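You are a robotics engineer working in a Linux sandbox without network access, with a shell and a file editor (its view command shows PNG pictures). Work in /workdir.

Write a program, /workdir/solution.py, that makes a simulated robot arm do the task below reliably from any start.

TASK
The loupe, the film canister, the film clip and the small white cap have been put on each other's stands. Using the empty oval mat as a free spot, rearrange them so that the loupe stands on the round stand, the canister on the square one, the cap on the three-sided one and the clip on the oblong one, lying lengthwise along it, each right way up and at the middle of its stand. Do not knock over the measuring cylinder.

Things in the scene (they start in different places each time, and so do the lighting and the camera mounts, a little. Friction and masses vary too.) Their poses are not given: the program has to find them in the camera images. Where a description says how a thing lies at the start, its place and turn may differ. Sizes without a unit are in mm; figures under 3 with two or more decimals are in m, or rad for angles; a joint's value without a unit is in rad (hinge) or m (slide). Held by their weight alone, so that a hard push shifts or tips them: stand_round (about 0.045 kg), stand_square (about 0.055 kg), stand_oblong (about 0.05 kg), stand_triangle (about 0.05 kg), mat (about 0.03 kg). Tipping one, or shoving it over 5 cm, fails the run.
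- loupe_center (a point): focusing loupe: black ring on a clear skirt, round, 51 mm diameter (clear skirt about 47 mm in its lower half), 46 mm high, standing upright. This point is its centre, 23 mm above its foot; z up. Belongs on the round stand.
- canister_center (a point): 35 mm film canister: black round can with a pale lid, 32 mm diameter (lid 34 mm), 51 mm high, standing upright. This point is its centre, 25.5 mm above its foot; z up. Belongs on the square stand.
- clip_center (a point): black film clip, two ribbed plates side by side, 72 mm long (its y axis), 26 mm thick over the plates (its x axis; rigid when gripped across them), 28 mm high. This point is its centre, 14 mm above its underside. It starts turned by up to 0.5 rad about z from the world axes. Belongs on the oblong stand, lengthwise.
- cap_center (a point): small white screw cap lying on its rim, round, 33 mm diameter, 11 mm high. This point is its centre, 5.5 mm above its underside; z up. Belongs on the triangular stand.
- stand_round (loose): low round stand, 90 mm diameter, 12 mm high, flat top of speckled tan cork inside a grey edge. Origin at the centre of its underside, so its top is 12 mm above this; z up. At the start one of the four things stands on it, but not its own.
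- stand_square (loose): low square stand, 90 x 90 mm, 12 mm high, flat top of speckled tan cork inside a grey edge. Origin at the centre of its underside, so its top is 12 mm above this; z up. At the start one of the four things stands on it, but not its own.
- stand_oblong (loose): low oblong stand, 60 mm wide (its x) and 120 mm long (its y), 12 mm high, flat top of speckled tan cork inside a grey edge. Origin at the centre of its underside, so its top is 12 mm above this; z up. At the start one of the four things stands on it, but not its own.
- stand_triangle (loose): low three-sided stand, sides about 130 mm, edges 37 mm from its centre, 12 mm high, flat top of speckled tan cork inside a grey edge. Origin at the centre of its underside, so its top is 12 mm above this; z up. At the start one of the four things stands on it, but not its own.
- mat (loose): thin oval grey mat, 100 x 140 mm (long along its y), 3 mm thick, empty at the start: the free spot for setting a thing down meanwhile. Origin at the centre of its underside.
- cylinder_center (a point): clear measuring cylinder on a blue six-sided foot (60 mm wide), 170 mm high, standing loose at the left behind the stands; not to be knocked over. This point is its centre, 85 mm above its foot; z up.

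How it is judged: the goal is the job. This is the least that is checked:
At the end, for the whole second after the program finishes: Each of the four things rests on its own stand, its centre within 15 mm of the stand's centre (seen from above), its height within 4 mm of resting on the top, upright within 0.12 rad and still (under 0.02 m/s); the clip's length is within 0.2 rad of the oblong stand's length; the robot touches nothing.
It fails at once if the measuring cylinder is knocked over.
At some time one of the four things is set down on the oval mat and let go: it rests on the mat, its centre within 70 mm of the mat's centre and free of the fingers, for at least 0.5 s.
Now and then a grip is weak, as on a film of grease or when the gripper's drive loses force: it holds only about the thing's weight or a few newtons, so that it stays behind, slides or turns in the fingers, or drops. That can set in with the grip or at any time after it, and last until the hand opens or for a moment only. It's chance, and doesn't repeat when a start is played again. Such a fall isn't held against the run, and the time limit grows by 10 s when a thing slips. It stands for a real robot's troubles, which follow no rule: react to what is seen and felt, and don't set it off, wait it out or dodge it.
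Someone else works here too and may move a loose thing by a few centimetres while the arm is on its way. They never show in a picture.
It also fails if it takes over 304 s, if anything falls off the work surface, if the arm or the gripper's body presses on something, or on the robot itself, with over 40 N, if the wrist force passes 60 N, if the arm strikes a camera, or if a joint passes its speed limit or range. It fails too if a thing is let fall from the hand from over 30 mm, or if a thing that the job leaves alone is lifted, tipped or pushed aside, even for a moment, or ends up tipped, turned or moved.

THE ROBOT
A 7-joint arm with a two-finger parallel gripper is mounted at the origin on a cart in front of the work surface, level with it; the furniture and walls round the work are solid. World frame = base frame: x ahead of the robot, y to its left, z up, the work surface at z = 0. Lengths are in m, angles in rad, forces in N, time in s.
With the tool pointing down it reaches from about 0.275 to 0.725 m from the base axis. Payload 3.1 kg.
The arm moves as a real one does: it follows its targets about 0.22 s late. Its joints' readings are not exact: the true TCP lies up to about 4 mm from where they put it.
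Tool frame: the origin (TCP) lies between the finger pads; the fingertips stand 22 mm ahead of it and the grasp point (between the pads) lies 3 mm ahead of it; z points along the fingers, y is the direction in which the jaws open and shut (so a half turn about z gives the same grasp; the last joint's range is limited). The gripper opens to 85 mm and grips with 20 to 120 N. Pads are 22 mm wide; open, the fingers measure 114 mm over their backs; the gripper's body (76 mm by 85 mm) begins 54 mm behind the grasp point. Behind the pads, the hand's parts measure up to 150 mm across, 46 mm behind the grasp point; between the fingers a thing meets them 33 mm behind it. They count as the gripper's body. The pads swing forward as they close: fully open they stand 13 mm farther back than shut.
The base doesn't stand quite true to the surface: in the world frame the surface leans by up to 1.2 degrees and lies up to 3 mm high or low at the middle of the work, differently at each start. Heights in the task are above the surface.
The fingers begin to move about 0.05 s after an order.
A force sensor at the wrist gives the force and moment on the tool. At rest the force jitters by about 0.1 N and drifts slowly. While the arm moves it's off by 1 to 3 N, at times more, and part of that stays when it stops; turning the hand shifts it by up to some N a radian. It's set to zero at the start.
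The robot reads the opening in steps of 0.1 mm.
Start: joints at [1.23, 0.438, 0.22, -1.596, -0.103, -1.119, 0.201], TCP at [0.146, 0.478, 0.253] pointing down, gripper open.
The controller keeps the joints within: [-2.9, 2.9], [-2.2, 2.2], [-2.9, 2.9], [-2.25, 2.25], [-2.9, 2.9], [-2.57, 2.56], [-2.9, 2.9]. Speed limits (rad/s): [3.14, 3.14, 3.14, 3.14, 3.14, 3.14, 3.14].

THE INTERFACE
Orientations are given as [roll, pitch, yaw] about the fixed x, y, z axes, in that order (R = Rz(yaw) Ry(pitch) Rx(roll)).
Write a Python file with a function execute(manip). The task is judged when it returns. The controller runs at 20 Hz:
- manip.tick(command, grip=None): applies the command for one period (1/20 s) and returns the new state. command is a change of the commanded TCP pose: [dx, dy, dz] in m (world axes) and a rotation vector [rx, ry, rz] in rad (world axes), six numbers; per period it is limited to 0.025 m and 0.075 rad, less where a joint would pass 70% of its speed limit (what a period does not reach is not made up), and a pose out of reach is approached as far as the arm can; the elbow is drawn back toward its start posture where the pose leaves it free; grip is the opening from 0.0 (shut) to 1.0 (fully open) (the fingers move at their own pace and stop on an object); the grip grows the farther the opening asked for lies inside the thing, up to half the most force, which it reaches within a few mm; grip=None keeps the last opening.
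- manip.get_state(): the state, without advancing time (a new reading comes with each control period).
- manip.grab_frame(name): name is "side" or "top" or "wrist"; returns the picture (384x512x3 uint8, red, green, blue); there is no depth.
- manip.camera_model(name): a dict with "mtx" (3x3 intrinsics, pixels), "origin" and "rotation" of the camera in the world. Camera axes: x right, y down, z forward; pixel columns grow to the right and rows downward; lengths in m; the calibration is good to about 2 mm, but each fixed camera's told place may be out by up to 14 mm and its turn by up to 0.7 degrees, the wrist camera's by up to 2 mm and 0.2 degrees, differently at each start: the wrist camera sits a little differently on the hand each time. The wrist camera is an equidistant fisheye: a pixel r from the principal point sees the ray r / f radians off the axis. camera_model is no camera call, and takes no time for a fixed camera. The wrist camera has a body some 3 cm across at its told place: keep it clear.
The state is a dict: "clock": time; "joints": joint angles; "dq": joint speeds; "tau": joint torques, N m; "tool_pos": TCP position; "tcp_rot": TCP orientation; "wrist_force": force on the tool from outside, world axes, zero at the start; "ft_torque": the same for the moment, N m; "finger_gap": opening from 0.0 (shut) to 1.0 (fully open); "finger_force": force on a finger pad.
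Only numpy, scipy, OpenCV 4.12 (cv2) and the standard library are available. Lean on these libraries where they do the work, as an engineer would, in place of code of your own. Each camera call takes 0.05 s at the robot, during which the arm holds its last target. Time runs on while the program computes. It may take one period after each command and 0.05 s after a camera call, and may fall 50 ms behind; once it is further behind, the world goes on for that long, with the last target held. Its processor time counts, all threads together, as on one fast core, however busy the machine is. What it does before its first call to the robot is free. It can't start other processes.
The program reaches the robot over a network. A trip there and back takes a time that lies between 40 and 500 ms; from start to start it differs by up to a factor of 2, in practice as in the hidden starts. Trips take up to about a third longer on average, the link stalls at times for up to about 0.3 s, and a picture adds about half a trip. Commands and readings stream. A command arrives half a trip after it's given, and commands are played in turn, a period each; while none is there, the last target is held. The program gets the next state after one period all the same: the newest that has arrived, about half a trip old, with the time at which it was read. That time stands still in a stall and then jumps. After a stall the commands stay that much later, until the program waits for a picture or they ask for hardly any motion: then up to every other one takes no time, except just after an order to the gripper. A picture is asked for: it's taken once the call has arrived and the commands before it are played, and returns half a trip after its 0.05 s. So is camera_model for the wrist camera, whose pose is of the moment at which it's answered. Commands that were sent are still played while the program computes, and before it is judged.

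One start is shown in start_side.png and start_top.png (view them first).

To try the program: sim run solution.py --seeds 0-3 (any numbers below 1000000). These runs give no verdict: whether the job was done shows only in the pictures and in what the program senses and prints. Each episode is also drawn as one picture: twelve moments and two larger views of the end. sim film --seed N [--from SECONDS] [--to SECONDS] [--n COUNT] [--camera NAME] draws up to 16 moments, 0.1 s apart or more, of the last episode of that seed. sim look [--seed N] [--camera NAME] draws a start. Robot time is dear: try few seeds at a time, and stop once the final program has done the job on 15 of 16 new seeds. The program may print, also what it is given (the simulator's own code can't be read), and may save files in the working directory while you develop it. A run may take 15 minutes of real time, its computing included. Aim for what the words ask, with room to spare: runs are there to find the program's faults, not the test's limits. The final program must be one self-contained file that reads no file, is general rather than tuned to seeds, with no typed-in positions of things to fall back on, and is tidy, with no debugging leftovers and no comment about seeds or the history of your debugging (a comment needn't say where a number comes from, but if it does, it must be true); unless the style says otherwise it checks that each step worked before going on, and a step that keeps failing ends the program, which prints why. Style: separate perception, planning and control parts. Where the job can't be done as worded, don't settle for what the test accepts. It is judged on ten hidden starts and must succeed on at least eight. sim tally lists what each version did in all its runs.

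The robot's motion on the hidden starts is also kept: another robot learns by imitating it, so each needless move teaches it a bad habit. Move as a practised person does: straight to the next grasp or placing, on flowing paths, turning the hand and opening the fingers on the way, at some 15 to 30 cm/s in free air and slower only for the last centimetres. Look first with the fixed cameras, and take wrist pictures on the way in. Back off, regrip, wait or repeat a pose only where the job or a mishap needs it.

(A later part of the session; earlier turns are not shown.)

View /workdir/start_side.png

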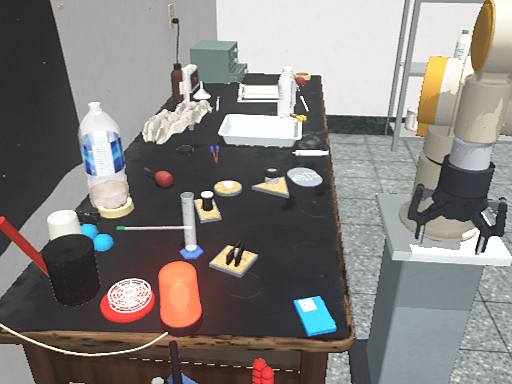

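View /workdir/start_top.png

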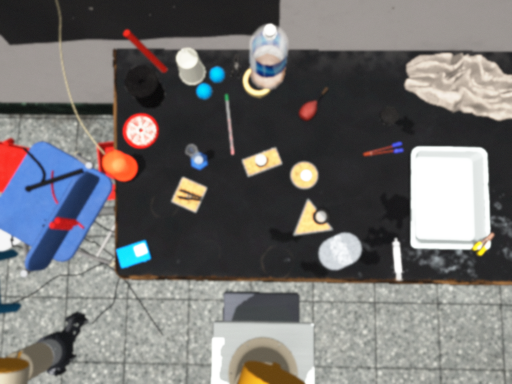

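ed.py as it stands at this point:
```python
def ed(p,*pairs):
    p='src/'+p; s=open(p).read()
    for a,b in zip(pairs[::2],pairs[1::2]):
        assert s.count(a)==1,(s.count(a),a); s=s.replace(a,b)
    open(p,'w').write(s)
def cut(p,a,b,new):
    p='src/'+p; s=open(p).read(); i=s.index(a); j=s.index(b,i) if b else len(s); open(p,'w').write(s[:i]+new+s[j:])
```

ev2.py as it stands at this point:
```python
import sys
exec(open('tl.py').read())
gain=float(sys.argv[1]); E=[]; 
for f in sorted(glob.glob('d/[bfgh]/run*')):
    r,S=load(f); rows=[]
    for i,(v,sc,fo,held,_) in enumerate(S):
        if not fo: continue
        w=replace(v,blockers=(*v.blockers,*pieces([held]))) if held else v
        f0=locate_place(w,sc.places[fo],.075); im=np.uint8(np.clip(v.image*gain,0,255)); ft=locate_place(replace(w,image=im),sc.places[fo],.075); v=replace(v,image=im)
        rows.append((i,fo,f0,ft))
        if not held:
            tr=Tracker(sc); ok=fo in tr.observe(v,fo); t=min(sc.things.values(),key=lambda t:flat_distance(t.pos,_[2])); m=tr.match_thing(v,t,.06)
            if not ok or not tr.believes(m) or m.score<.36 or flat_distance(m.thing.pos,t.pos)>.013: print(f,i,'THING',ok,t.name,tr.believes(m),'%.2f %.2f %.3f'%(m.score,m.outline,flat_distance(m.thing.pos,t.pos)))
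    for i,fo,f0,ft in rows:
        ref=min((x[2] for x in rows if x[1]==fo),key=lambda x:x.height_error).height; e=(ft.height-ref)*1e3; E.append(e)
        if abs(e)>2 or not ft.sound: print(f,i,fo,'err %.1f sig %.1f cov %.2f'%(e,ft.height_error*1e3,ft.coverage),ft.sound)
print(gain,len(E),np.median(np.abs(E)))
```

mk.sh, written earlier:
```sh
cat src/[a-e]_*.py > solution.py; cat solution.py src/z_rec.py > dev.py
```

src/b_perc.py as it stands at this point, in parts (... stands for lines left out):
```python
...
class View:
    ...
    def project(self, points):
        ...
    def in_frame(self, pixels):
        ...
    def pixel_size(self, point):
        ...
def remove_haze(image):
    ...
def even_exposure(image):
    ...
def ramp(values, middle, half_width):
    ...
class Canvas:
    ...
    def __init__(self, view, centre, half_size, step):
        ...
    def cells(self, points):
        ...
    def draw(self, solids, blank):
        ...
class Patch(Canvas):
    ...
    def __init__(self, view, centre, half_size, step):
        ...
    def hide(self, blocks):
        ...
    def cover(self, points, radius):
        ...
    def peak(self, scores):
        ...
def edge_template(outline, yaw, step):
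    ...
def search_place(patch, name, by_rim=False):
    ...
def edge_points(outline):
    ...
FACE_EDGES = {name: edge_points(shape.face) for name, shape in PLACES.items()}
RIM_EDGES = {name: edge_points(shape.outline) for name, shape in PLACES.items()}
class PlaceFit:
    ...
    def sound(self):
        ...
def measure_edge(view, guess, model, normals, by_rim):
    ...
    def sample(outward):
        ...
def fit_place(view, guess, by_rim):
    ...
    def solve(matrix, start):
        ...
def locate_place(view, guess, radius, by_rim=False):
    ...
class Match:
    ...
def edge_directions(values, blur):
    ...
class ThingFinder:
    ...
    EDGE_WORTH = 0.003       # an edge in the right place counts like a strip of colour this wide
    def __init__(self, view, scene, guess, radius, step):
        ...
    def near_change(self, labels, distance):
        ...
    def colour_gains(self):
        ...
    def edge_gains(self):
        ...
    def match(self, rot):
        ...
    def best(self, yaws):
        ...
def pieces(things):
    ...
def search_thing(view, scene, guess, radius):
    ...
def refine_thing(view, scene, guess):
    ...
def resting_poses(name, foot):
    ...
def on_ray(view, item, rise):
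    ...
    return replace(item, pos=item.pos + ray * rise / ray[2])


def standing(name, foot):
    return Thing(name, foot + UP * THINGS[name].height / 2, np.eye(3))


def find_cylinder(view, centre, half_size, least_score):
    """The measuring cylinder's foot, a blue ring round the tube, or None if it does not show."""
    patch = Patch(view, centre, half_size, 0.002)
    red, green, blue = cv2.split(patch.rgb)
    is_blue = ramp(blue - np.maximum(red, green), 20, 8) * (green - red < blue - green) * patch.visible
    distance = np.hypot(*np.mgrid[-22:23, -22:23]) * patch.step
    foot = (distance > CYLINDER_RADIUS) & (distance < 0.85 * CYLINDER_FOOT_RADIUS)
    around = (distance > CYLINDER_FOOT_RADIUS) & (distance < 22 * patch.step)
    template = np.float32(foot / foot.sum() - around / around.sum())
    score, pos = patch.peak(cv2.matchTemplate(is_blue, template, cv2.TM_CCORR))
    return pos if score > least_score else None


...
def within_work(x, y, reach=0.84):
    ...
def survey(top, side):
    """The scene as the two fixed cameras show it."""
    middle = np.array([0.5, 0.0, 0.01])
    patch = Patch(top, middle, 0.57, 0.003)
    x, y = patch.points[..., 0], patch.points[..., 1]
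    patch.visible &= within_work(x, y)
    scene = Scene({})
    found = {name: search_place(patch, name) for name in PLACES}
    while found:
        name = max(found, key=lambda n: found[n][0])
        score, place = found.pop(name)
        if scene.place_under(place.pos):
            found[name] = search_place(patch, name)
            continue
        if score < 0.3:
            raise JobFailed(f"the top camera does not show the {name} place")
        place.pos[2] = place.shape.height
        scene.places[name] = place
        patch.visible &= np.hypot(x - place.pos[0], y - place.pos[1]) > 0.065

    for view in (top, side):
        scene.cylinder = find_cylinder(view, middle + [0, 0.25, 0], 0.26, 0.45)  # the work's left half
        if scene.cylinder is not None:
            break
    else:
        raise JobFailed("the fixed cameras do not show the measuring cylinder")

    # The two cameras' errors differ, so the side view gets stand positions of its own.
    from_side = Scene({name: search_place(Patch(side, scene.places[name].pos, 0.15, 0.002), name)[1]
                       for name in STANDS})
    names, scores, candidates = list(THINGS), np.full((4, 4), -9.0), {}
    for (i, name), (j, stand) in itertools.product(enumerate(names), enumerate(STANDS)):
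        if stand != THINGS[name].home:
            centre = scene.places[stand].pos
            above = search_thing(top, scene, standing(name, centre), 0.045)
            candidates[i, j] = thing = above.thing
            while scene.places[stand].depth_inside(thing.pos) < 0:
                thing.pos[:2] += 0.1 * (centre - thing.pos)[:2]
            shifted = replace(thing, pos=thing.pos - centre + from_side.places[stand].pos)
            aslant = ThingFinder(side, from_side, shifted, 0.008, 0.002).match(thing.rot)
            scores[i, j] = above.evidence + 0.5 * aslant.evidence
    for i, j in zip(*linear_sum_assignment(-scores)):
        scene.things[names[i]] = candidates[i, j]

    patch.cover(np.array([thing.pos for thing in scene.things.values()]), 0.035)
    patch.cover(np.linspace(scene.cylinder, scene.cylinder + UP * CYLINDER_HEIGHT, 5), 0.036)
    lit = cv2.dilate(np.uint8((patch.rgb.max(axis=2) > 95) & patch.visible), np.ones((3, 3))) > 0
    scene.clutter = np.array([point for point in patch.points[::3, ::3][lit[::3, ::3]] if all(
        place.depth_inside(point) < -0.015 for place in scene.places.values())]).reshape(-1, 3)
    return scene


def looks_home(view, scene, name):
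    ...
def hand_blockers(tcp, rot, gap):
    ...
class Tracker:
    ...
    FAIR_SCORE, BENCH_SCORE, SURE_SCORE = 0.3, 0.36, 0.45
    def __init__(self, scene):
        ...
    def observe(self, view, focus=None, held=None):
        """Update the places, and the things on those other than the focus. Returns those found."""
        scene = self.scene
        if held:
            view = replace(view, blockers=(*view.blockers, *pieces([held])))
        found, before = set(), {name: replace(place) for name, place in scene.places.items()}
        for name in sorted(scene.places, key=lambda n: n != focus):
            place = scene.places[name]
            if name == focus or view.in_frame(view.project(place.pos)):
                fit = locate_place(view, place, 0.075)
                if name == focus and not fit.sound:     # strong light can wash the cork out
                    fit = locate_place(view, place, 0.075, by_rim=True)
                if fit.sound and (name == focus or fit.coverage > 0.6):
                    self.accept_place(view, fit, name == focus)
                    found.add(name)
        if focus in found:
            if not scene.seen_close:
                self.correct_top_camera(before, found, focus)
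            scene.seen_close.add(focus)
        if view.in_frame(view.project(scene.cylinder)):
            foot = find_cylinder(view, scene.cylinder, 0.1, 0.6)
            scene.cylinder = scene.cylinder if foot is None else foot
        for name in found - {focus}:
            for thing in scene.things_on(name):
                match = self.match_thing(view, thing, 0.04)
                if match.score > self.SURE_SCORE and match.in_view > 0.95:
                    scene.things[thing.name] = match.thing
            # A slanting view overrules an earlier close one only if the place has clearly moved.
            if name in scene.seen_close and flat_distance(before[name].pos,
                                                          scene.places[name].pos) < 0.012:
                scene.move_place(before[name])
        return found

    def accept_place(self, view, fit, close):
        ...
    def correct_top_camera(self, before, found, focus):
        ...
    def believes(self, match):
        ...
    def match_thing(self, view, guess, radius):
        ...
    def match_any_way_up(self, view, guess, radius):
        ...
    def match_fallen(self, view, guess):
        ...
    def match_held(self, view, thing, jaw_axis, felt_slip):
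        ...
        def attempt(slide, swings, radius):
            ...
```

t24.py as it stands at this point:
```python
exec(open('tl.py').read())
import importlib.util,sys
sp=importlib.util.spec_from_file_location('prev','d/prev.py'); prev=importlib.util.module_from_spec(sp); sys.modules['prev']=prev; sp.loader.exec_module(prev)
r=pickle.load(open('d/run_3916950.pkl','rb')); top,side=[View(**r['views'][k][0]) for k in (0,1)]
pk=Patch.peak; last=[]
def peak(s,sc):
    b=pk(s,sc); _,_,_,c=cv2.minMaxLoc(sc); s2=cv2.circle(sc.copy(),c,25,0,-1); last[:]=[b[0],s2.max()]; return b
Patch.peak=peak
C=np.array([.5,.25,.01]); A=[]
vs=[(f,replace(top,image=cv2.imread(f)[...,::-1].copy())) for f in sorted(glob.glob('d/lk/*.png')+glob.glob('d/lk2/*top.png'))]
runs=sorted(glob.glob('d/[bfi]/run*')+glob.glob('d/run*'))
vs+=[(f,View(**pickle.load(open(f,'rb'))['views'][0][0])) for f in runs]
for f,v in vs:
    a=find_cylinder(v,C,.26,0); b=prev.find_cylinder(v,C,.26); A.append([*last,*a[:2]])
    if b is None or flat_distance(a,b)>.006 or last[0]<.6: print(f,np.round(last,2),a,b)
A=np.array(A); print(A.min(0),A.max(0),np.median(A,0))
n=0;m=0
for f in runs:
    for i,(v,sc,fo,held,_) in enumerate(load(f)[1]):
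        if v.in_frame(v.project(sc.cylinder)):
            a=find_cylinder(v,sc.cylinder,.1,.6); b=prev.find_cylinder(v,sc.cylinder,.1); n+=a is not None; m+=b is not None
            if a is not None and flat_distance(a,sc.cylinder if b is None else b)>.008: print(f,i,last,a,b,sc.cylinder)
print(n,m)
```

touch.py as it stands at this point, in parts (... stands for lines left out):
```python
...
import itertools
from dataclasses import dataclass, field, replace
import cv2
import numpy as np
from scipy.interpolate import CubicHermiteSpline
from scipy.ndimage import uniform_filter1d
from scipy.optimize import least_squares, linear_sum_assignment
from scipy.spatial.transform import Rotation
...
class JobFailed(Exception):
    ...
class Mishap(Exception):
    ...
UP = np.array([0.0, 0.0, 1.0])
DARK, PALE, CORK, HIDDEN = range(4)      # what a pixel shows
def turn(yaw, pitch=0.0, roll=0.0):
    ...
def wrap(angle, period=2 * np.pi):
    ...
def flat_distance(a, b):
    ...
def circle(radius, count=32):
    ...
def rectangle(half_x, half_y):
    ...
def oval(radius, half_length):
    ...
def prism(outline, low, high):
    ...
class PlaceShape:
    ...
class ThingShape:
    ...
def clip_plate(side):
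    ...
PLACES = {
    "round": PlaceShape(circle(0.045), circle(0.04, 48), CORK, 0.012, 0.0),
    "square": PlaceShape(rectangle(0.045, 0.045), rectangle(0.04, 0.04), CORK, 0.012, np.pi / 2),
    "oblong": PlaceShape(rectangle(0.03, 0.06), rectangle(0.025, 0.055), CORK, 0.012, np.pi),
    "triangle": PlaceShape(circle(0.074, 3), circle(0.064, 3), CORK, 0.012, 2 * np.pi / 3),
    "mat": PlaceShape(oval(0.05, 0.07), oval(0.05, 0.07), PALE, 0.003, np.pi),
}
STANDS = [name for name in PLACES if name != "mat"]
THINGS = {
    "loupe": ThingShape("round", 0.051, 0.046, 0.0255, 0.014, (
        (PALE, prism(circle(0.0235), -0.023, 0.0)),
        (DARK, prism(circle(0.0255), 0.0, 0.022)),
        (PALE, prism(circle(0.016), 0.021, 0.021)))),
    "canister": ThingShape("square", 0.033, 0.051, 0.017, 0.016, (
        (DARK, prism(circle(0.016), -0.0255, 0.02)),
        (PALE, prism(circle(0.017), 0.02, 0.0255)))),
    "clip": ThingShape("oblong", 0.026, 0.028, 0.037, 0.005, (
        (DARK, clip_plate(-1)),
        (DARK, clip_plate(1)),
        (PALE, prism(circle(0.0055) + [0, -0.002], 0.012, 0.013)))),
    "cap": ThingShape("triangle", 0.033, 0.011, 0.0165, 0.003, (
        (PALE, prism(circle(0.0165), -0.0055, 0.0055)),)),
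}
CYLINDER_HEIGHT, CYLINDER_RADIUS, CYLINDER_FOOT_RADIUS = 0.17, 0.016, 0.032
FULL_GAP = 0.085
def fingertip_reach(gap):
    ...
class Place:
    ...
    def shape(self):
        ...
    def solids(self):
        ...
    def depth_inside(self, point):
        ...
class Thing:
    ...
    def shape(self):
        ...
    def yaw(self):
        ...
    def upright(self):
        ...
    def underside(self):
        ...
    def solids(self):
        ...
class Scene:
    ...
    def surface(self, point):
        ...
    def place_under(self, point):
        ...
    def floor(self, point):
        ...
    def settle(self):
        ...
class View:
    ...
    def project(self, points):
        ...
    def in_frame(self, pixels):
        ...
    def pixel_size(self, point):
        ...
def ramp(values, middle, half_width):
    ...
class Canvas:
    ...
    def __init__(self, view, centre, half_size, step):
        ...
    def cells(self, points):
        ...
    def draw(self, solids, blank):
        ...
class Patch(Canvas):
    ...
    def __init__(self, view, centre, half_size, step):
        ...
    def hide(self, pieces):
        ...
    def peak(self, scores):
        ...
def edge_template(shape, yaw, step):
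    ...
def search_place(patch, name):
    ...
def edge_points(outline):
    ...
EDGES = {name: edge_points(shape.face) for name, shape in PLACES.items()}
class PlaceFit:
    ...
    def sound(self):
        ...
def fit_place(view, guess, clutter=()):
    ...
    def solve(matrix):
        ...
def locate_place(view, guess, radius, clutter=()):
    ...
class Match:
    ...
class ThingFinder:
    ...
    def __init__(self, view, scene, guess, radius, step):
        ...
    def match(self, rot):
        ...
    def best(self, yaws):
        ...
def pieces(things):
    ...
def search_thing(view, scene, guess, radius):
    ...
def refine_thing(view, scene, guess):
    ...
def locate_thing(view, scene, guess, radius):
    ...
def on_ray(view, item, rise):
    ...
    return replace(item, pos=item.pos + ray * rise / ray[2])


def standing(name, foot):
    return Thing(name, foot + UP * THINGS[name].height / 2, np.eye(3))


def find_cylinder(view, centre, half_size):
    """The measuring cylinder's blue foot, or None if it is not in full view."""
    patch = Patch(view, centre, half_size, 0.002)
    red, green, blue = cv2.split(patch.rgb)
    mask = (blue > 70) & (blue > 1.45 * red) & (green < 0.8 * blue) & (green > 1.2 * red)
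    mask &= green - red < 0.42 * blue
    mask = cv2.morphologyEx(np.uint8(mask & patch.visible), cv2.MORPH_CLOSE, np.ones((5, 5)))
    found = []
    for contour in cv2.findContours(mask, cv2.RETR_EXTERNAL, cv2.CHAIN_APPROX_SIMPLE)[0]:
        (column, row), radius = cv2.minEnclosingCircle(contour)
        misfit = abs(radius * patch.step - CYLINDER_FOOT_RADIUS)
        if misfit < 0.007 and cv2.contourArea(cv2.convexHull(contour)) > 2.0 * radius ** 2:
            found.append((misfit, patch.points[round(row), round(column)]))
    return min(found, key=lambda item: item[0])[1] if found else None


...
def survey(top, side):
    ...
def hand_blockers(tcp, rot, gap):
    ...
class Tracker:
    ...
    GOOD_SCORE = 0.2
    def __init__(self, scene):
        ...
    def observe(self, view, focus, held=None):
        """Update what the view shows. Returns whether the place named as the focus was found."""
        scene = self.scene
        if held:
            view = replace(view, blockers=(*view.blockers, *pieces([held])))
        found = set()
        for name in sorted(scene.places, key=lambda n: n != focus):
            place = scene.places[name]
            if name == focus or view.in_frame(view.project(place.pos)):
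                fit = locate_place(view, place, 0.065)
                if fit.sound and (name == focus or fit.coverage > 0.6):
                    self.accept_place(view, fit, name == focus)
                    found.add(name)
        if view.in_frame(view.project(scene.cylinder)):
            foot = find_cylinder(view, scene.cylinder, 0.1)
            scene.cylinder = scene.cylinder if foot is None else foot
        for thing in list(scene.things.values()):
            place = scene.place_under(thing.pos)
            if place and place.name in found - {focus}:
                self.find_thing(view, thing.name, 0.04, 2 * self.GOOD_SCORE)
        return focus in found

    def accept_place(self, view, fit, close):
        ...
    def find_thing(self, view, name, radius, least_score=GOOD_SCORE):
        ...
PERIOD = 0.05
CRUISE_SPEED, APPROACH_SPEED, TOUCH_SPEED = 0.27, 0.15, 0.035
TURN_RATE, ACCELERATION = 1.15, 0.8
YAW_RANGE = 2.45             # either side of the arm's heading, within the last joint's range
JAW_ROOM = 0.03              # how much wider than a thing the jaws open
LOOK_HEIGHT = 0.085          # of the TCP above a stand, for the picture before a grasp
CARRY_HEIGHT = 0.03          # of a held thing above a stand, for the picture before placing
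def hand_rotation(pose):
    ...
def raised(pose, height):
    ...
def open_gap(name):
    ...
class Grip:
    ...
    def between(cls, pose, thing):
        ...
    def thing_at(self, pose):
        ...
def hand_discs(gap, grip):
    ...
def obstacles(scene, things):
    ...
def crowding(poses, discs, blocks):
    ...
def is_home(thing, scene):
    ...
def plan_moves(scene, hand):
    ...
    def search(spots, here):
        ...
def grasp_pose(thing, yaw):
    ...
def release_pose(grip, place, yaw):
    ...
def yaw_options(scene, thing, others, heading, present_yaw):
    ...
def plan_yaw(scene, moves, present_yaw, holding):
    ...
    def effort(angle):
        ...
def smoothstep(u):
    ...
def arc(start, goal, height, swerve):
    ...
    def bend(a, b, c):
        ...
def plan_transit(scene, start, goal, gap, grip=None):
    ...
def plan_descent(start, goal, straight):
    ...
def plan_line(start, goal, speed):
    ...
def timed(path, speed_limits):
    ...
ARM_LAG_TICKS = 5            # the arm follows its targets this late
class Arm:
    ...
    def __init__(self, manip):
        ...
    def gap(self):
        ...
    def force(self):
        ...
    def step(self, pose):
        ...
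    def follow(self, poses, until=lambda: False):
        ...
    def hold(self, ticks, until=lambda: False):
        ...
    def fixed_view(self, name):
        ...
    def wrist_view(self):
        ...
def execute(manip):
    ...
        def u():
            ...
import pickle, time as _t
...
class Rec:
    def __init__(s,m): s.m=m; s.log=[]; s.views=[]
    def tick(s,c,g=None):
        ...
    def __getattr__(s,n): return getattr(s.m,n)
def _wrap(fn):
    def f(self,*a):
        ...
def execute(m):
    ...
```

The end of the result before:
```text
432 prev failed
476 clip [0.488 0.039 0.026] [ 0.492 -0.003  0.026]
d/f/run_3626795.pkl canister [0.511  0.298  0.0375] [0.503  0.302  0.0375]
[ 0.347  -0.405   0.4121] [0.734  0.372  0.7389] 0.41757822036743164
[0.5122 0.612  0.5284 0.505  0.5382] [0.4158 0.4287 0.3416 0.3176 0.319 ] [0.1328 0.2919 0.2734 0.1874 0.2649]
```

```bash
cd /workdir; python3 - <<'E'
from ed import *
ed('b_perc.py',"""    for view in (top, side):
        scene.cylinder = find_cylinder(view, middle + [0, 0.25, 0], 0.26, 0.45)  # the work's left half
""","""    left_half = middle + [0.05, 0.25, 0]
    for view in (top, side):
        scene.cylinder = find_cylinder(view, left_half, 0.33, 0.45)
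""")
E
sh mk.sh; sed -i 's/C=np.array(\[.5,.25,.01\])/C=np.array([.55,.25,.01])/; s/find_cylinder(v,C,.26,0); b=prev.find_cylinder(v,C,.26)/find_cylinder(v,C,.33,0); b=prev.find_cylinder(v,C-[.05,0,0],.26,.45)/; /^n=0/,$d' t24.py; python3 t24.py
cat > t28.py <<'E'
exec(open('tl.py').read())
import importlib.util,sys
sp=importlib.util.spec_from_file_location('prev','d/prev.py'); prev=importlib.util.module_from_spec(sp); sys.modules['prev']=prev; sp.loader.exec_module(prev)
r=pickle.load(open('d/run_3916950.pkl','rb')); top,side=[View(**r['views'][k][0]) for k in (0,1)]
t,sd=[replace(v,image=cv2.imread(f'd/lk2/476_{c}.png')[...,::-1].copy()) for v,c in((top,'top'),(side,'side'))]
sheet([ov(t,[*s.things.values(),*s.places.values()],3)[330:850,330:1150] for s in (survey(t,sd),prev.survey(t,sd))],2)
E
python3 t28.py
```

View /workdir/d/m.png

```text
[0.7571 0.1154 0.498  0.168 ] [0.9942 0.5761 0.704  0.424 ] [0.9298 0.4469 0.586  0.308 ]
```

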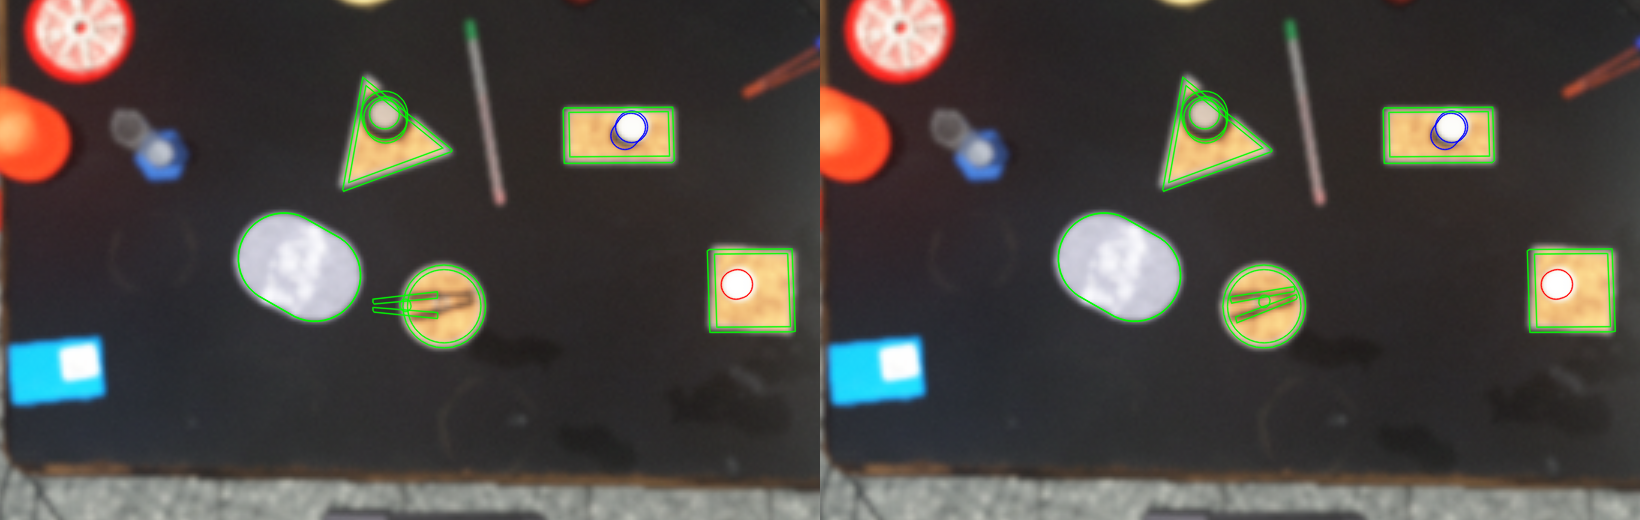

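```bash
cd /workdir; python3 - <<'E'
from ed import *
ed('b_perc.py',"""            centre = scene.places[stand].pos
""","""            centre, size = scene.places[stand].pos, np.linalg.norm(PLACES[stand].outline[0])
""","standing(name, centre), 0.045)","standing(name, centre), 0.6 * size)",
"left_half, 0.33, 0.45)","left_half, 0.32)","scene.cylinder, 0.1, 0.6)","scene.cylinder, 0.1)",
"half_size, least_score):","half_size):","score > least_score","score > 0.6")
E
sh mk.sh; python3 t27.py; python3 ev2.py 1 | grep -v " err "; sim run dev.py --seeds 301,304,459
```

```text
432 prev failed
d/f/run_3626795.pkl canister [0.511  0.298  0.0375] [0.503  0.302  0.0375]
[ 0.347  -0.405   0.4121] [0.734  0.372  0.7389] 0.3558018207550049
[0.5122 0.612  0.5284 0.505  0.5382] [0.4158 0.4287 0.3416 0.3176 0.319 ] [0.1328 0.2919 0.2734 0.1874 0.2649]
1.0 206 0.07998928768293556
seed 301: ran (53.42 s, 1.88 s of it while the program computed)
  peaks (forces smoothed over 0.04 s; joint_speed as a share of its limit): {'wrist_N': 15.58, 'joint_speed': 0.26}
  printed:
    d/run_4144284.pkl
    4.9 pick loupe yaw 1.45 sc 0.45 vis 1.00 up 1 d [ 5.5 14.5  0.6] lv 0.6
         held sc 0.65 up 1.00 d [0. 2. 0.] lv -0.5
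    15.3 pick clip yaw 1.83 sc 0.40 vis 1.00 up 1 d [ 1.8  8.1 -4.8] lv -4.9
         held sc 0.48 up 1.00 d [ 0. -2.  0.] lv 0.4
    25.7 pick canister yaw 1.60 sc 0.64 vis 1.00 up 1 d [0.7 7.1 0.9] lv -0.9
         held sc 0.63 up 1.00 d [-1.  2.  0.] lv -5.1
    34.2 pick cap yaw 1.60 sc 0.79 vis 1.00 up 1 d [ 5.6 -0.8 -1.2] lv -3.5
         held sc 0.75 up 1.00 d [0. 1. 0.] lv -1.8
    42.5 pick loupe yaw 1.60 sc 0.89 vis 1.00 up 1 d [-1.  -0.8 -0.4] lv -1.2
         held sc 0.56 up 1.00 d [0. 0. 0.] lv -4.0
         looks loupe top None
         looks clip top True
         looks canister top True
         looks cap top True
         looks loupe side True
    final {'clip': 0.0, 'canister': 0.0, 'cap': 0.0, 'loupe': 0.0} clip -0.00
    Done: each thing is on its own stand.
seed 304: ran (53.81 s, 1.76 s of it while the program computed)
  peaks (forces smoothed over 0.04 s; joint_speed as a share of its limit): {'wrist_N': 15.8, 'joint_speed': 0.31}
  printed:
    d/run_3916950.pkl
    6.6 pick clip yaw -1.83 sc 0.75 vis 1.00 up 1 d [  4.  -18.8   3.4] lv 3.4
         held sc 0.61 up 1.00 d [1. 1. 0.] lv -0.3
    15.2 pick canister yaw -1.87 sc 0.89 vis 1.00 up 1 d [ 9.1  6.  -2.4] lv -1.1
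         held sc 0.73 up 1.00 d [ 1. -1.  0.] lv 1.0
    24.8 pick cap yaw -1.87 sc 0.85 vis 1.00 up 1 d [ 1.2  3.8 -3.9] lv -4.4
         held sc 0.85 up 1.00 d [1. 0. 0.] lv -2.7
    34.6 pick loupe yaw -1.87 sc 0.64 vis 1.00 up 1 d [ 2.3  1.8 -0.1] lv -3.6
         held sc 0.63 up 1.00 d [1. 1. 0.] lv -3.9
    43.1 pick clip yaw -1.87 sc 0.78 vis 1.00 up 1 d [0.2 0.6 0.4] lv 0.5
         held sc 0.65 up 1.00 d [ 0. -1.  0.] lv -4.6
         looks canister top True
         looks cap top True
         looks loupe top True
    final {'canister': 2.9, 'cap': 0.0, 'loupe': 0.0, 'clip': 0.0} clip 0.00
    Done: each thing is on its own stand.
seed 459: ran (61.88 s, 1.77 s of it while the program computed)
  peaks (forces smoothed over 0.04 s; joint_speed as a share of its limit): {'wrist_N': 11.04, 'joint_speed': 0.29}
  printed:
    d/run_3723725.pkl
    5.1 pick clip yaw 1.05 sc 0.75 vis 1.00 up 1 d [-9.3  8.3 -1.8] lv -1.8
         held sc 0.57 up 1.00 d [1. 0. 0.] lv -5.3
    16.0 pick loupe yaw 1.05 sc 0.72 vis 1.00 up 1 d [-0.5  5.2  1.8] lv -0.2
         held sc 0.62 up 1.00 d [ 0. -1.  0.] lv -1.3
    25.4 pick clip yaw 1.05 sc 0.75 vis 1.00 up 1 d [ 0.6 -1.4 -0.2] lv -5.6
         held sc 0.58 up 1.00 d [1. 0. 0.] lv -0.5
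    35.5 pick canister yaw 1.77 sc 0.81 vis 1.00 up 1 d [-12.5   8.4   0.8] lv -2.4
         held sc 0.87 up 1.00 d [1. 1. 0.] lv -4.7
    43.6 pick cap yaw 1.77 sc 0.88 vis 1.00 up 1 d [-2.4 12.   0.2] lv -2.3
         held sc 0.84 up 1.00 d [1. 0. 0.] lv -2.1
    51.7 pick canister yaw 1.77 sc 0.92 vis 1.00 up 1 d [-1.8 -1.1 -0.1] lv -5.5
         held sc 0.83 up 1.00 d [1. 1. 0.] lv -1.9
         looks cap top True
         looks clip top True
         looks loupe top True
    final {'loupe': 0.0, 'clip': 0.0, 'cap': 2.4, 'canister': 0.0} clip -0.00
    Done: each thing is on its own stand.
seed 301 drawn, picture: /workdir/pics/film_68_301.png
seed 304 drawn, picture: /workdir/pics/film_68_304.png
seed 459 drawn, picture: /workdir/pics/film_68_459.png
3 run
```

```bash
cd /workdir; awk 'length>104' solution.py; sim run solution.py --seeds 500-507
```

```text
seed 500: ran (52.32 s, 1.77 s of it while the program computed)
  peaks (forces smoothed over 0.04 s; joint_speed as a share of its limit): {'wrist_N': 14.68, 'joint_speed': 0.29}
  printed:
    Done: each thing is on its own stand.
seed 501: ran (68.79 s, 2.14 s of it while the program computed)
  peaks (forces smoothed over 0.04 s; joint_speed as a share of its limit): {'wrist_N': 15.62, 'joint_speed': 0.3}
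  printed:
    loupe: it may have shifted in the hand
    Done: each thing is on its own stand.
seed 502: ran (68.11 s, 1.71 s of it while the program computed)
  peaks (forces smoothed over 0.04 s; joint_speed as a share of its limit): {'wrist_N': 12.16, 'joint_speed': 0.33}
  printed:
    Done: each thing is on its own stand.
seed 503: ran (57.3 s, 1.3 s of it while the program computed)
  peaks (forces smoothed over 0.04 s; joint_speed as a share of its limit): {'wrist_N': 15.32, 'joint_speed': 0.35}
  printed:
    Done: each thing is on its own stand.
seed 504: ran (60.77 s, 1.54 s of it while the program computed)
  peaks (forces smoothed over 0.04 s; joint_speed as a share of its limit): {'wrist_N': 12.19, 'joint_speed': 0.3}
  printed:
    Done: each thing is on its own stand.
seed 505: ran (70.09 s, 1.73 s of it while the program computed)
  peaks (forces smoothed over 0.04 s; joint_speed as a share of its limit): {'wrist_N': 17.29, 'joint_speed': 0.34}
  printed:
    loupe: the grip feels weak
    Done: each thing is on its own stand.
seed 506: ran (56.54 s, 1.73 s of it while the program computed)
  peaks (forces smoothed over 0.04 s; joint_speed as a share of its limit): {'wrist_N': 11.47, 'joint_speed': 0.25}
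  printed:
    Done: each thing is on its own stand.
seed 507: ran (53.86 s, 1.74 s of it while the program computed)
  peaks (forces smoothed over 0.04 s; joint_speed as a share of its limit): {'wrist_N': 12.02, 'joint_speed': 0.23}
  printed:
    Done: each thing is on its own stand.
seed 500 drawn, picture: /workdir/pics/film_76_500.png
seed 501 drawn, picture: /workdir/pics/film_76_501.png
seed 502 drawn, picture: /workdir/pics/film_76_502.png
seed 503 drawn, picture: /workdir/pics/film_76_503.png
seed 504 drawn, picture: /workdir/pics/film_76_504.png
seed 505 drawn, picture: /workdir/pics/film_76_505.png
seed 506 drawn, picture: /workdir/pics/film_76_506.png
seed 507 drawn, picture: /workdir/pics/film_76_507.png
8 run
```

```bash
cd /workdir; sim run solution.py --seeds 508-515; sim tally | tail -7; python3 - <<'E'
import cv2,glob,numpy as np
for k,rg in enumerate((range(500,508),range(508,516))):
    ims=[]
    for s in rg:
        im=cv2.imread(sorted(glob.glob(f'pics/film_*_{s}.png'))[-1]); a=np.hstack([im[675:1035,90:510],im[700:1060,740:1130]]).copy(); cv2.putText(a,str(s),(5,20),0,.7,(0,255,255),2); ims.append(cv2.resize(a,None,fx=1.2,fy=1.2))
    cv2.imwrite(f'd/end{k}.png',np.vstack([np.hstack(ims[i:i+2]) for i in range(0,8,2)]))
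E
```

View /workdir/d/end0.png

View /workdir/d/end1.png

```text
seed 508: ran (58.68 s, 1.38 s of it while the program computed)
  peaks (forces smoothed over 0.04 s; joint_speed as a share of its limit): {'wrist_N': 12.28, 'joint_speed': 0.25}
  printed:
    Done: each thing is on its own stand.
seed 509: ran (66.63 s, 1.56 s of it while the program computed)
  peaks (forces smoothed over 0.04 s; joint_speed as a share of its limit): {'wrist_N': 16.38, 'joint_speed': 0.27}
  printed:
    Done: each thing is on its own stand.
seed 510: ran (58.33 s, 1.48 s of it while the program computed)
  peaks (forces smoothed over 0.04 s; joint_speed as a share of its limit): {'wrist_N': 15.64, 'joint_speed': 0.32}
  printed:
    Done: each thing is on its own stand.
seed 511: ran (67.62 s, 2.28 s of it while the program computed)
  peaks (forces smoothed over 0.04 s; joint_speed as a share of its limit): {'wrist_N': 14.68, 'joint_speed': 0.35}
  printed:
    canister: it may have shifted in the hand
    Done: each thing is on its own stand.
seed 512: ran (56.07 s, 1.45 s of it while the program computed)
  peaks (forces smoothed over 0.04 s; joint_speed as a share of its limit): {'wrist_N': 11.15, 'joint_speed': 0.34}
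  printed:
    Done: each thing is on its own stand.
seed 513: ran (66.03 s, 2.33 s of it while the program computed)
  peaks (forces smoothed over 0.04 s; joint_speed as a share of its limit): {'wrist_N': 13.08, 'joint_speed': 0.29}
  printed:
    loupe: it may have shifted in the hand
    Done: each thing is on its own stand.
seed 514: ran (67.87 s, 1.86 s of it while the program computed)
  peaks (forces smoothed over 0.04 s; joint_speed as a share of its limit): {'wrist_N': 14.68, 'joint_speed': 0.28}
  printed:
    Done: each thing is on its own stand.
seed 515: ran (71.22 s, 1.93 s of it while the program computed)
  peaks (forces smoothed over 0.04 s; joint_speed as a share of its limit): {'wrist_N': 15.5, 'joint_speed': 0.34}
  printed:
    canister: it slipped out of the hand
    Done: each thing is on its own stand.
seed 508 drawn, picture: /workdir/pics/film_84_508.png
seed 509 drawn, picture: /workdir/pics/film_84_509.png
seed 510 drawn, picture: /workdir/pics/film_84_510.png
seed 511 drawn, picture: /workdir/pics/film_84_511.png
seed 512 drawn, picture: /workdir/pics/film_84_512.png
seed 513 drawn, picture: /workdir/pics/film_84_513.png
seed 514 drawn, picture: /workdir/pics/film_84_514.png
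seed 515 drawn, picture: /workdir/pics/film_84_515.png
8 run
version 16, deep.py: 1 runs, on seeds 206; peak wrist force 58 N, highest fall 0 mm, largest shift of a thing to be left alone 1 mm
version 17, dev.py: 1 runs, on seeds 217; peak wrist force 10 N, highest fall 0 mm, largest shift of a thing to be left alone 0 mm
version 18, deep.py: 1 runs, on seeds 227; peak wrist force 33 N, highest fall 0 mm, largest shift of a thing to be left alone 2 mm
version 19, solution.py: 6 runs, on seeds 300-305; peak wrist force 16 N, highest fall 1 mm, largest shift of a thing to be left alone 1 mm
version 20, dev.py: 2 runs, on seeds 301,304; peak wrist force 16 N, highest fall 33 mm, largest shift of a thing to be left alone 0 mm
version 21, dev.py: 3 runs, on seeds 301,304,459; peak wrist force 16 N, highest fall 1 mm, largest shift of a thing to be left alone 1 mm
version 22, solution.py as it stands: 16 runs, on seeds 500-515; peak wrist force 17 N, highest fall 2 mm, largest shift of a thing to be left alone 2 mm
```

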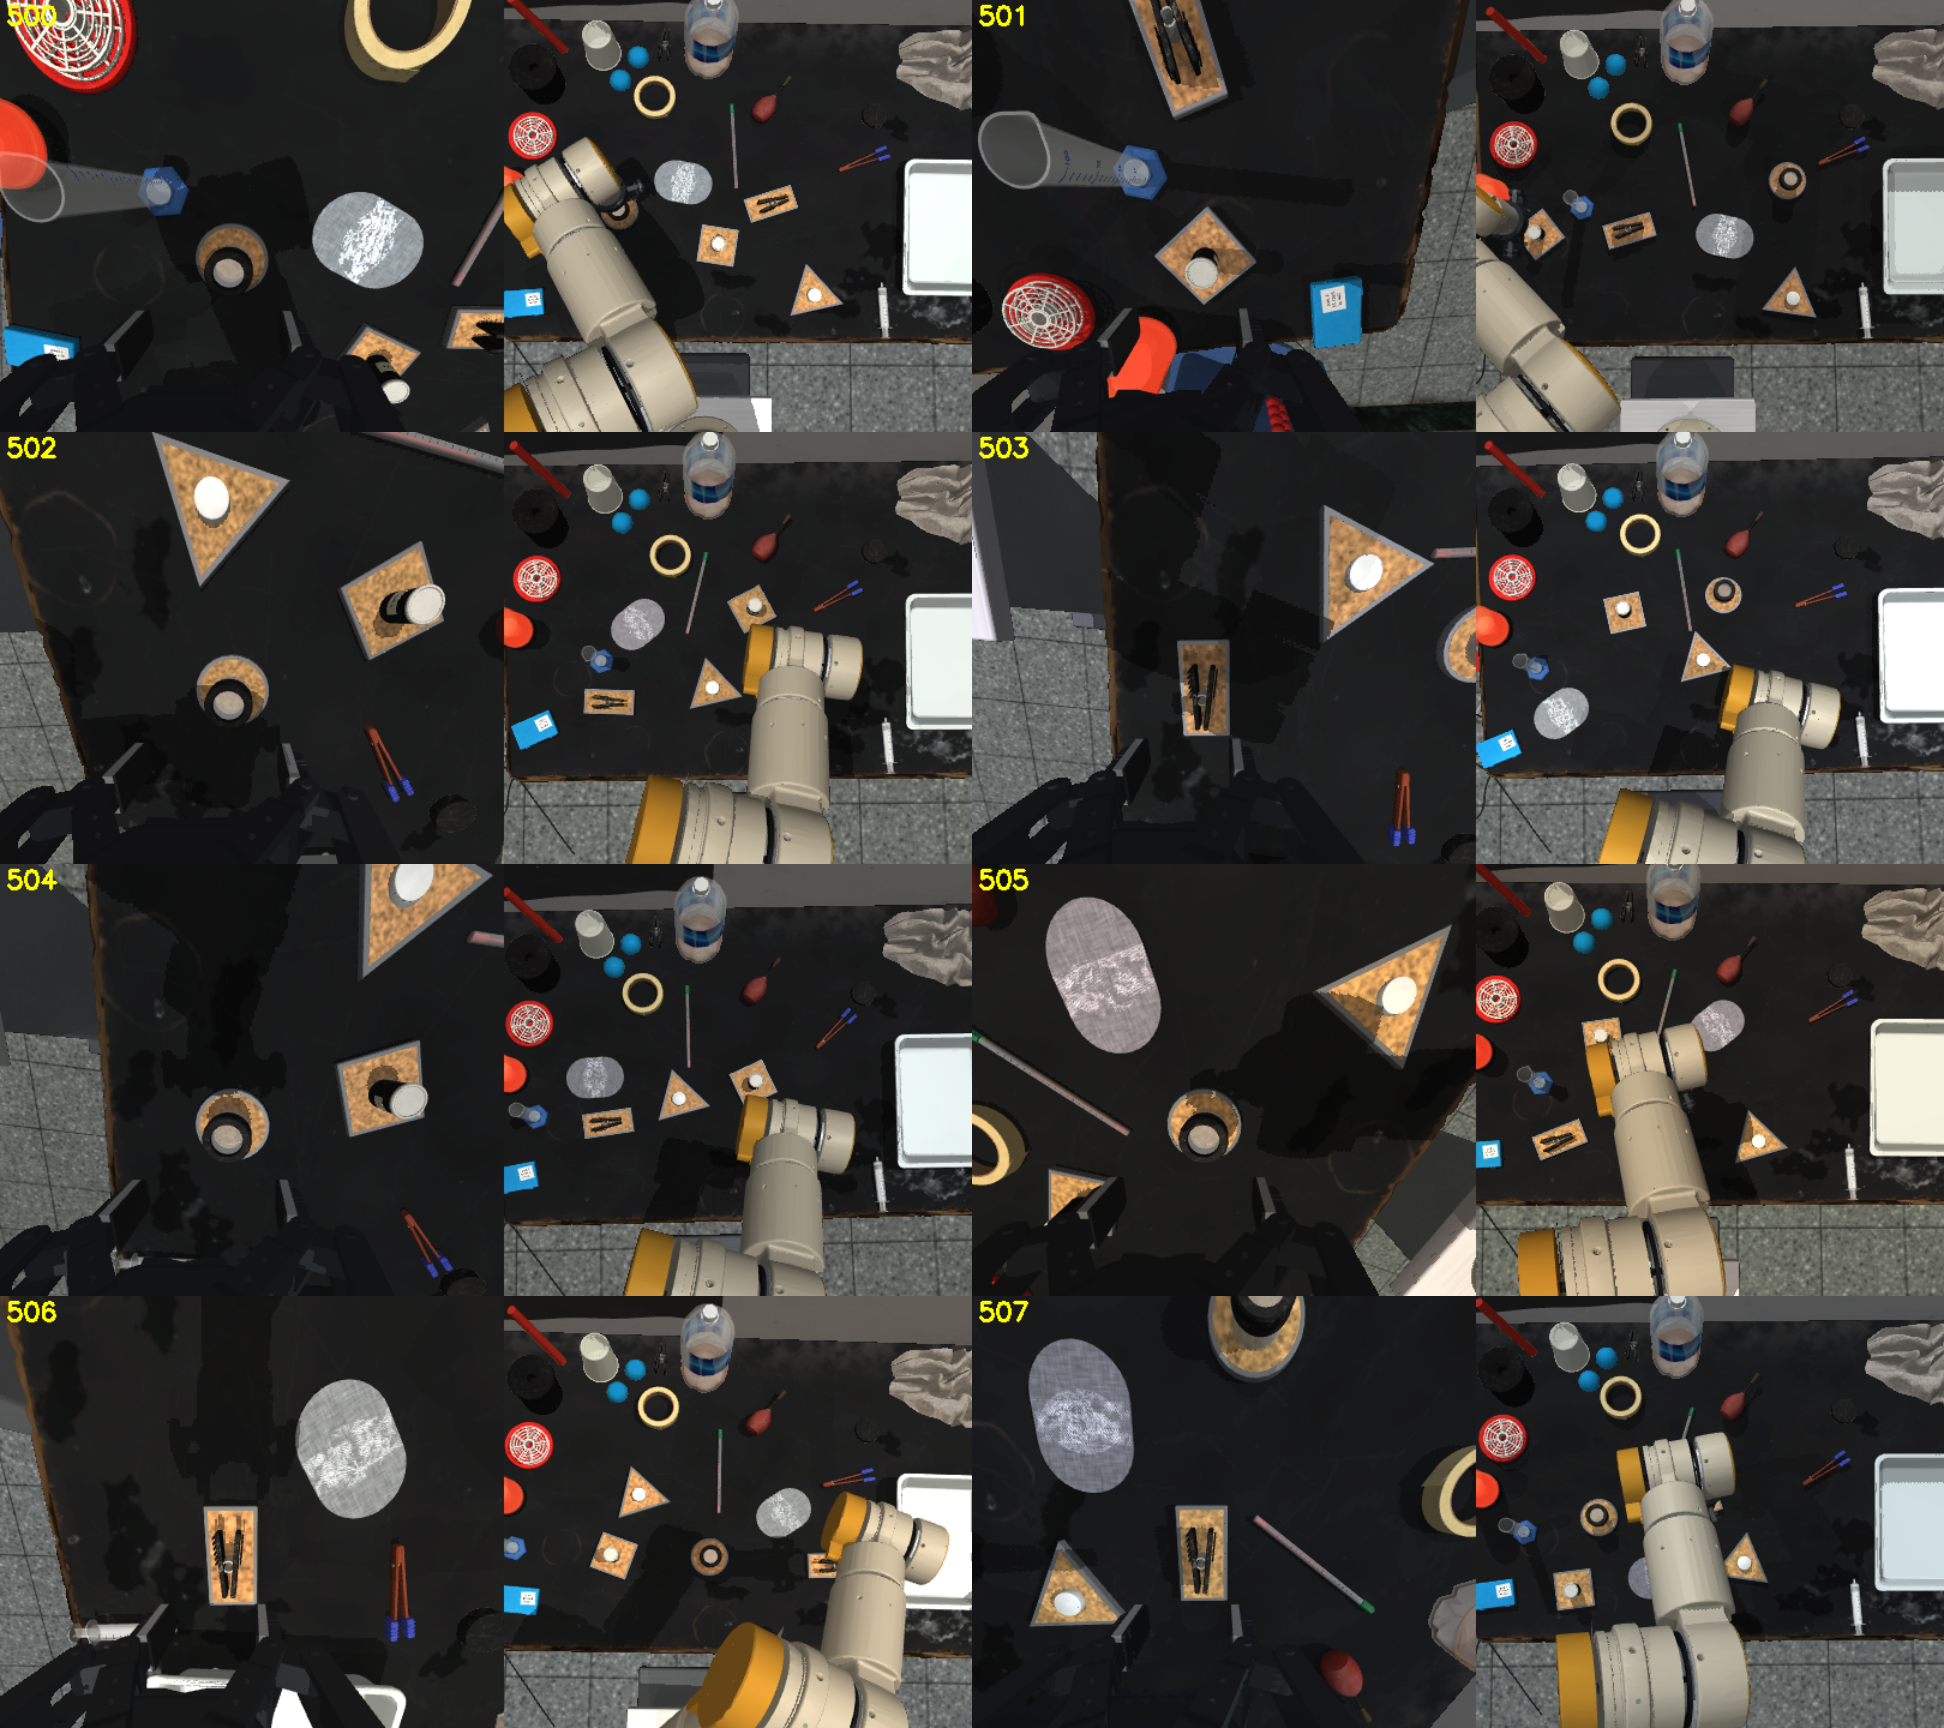

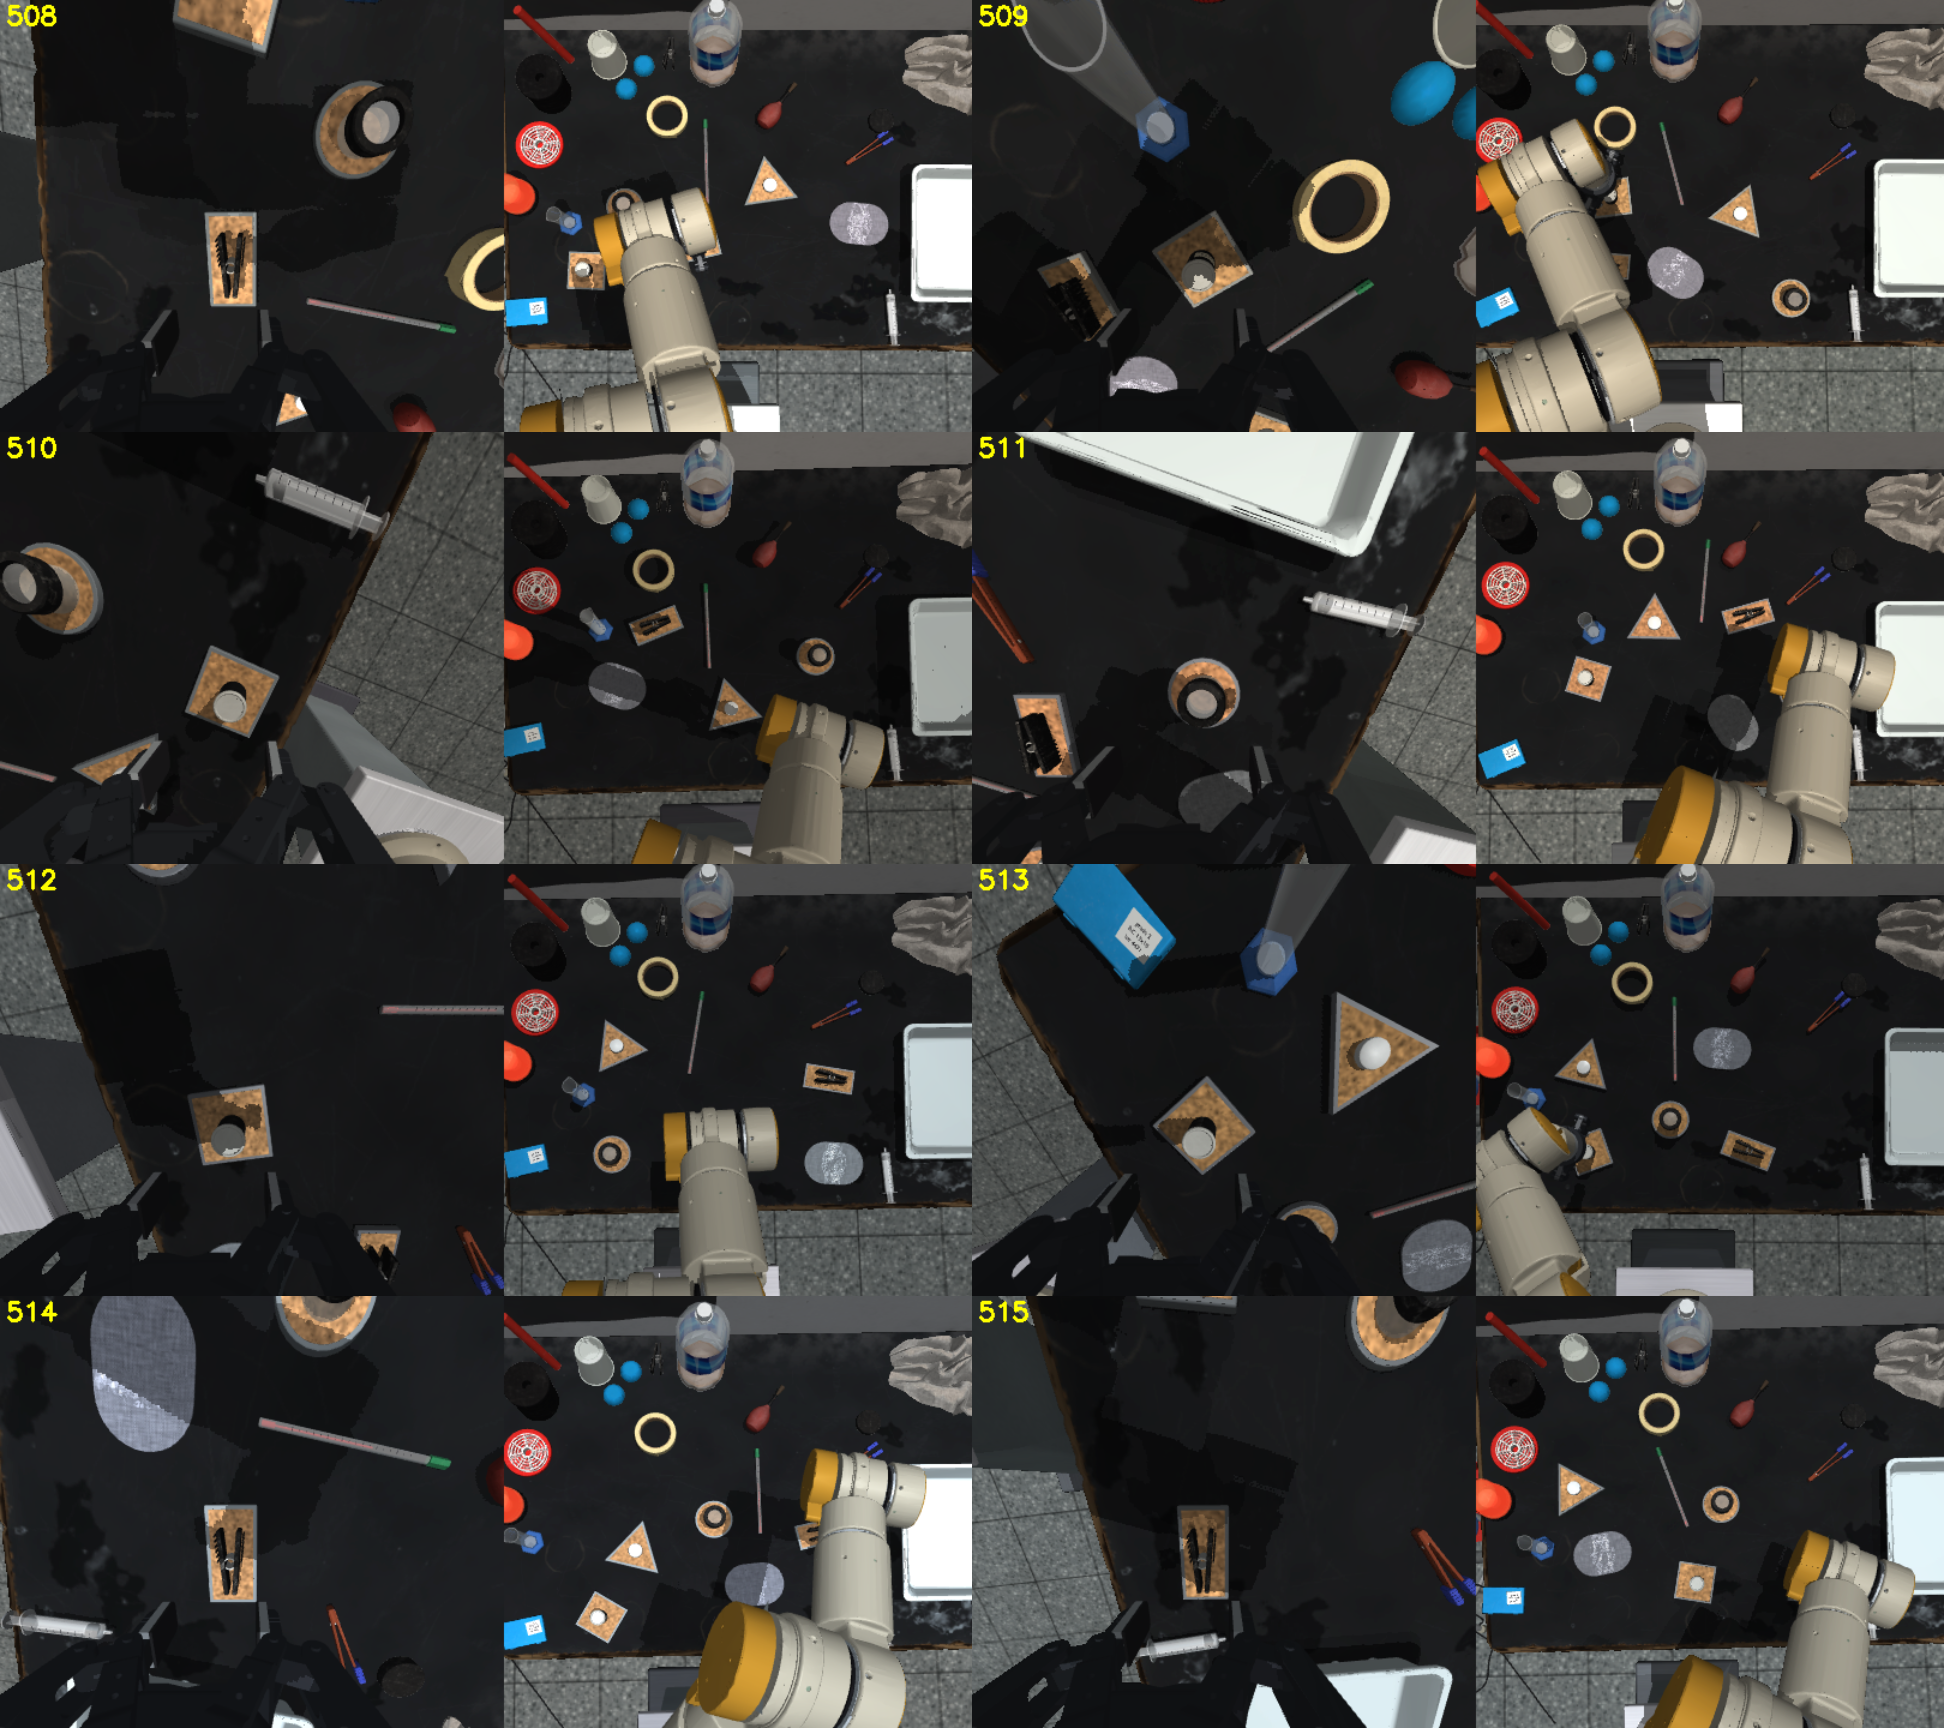

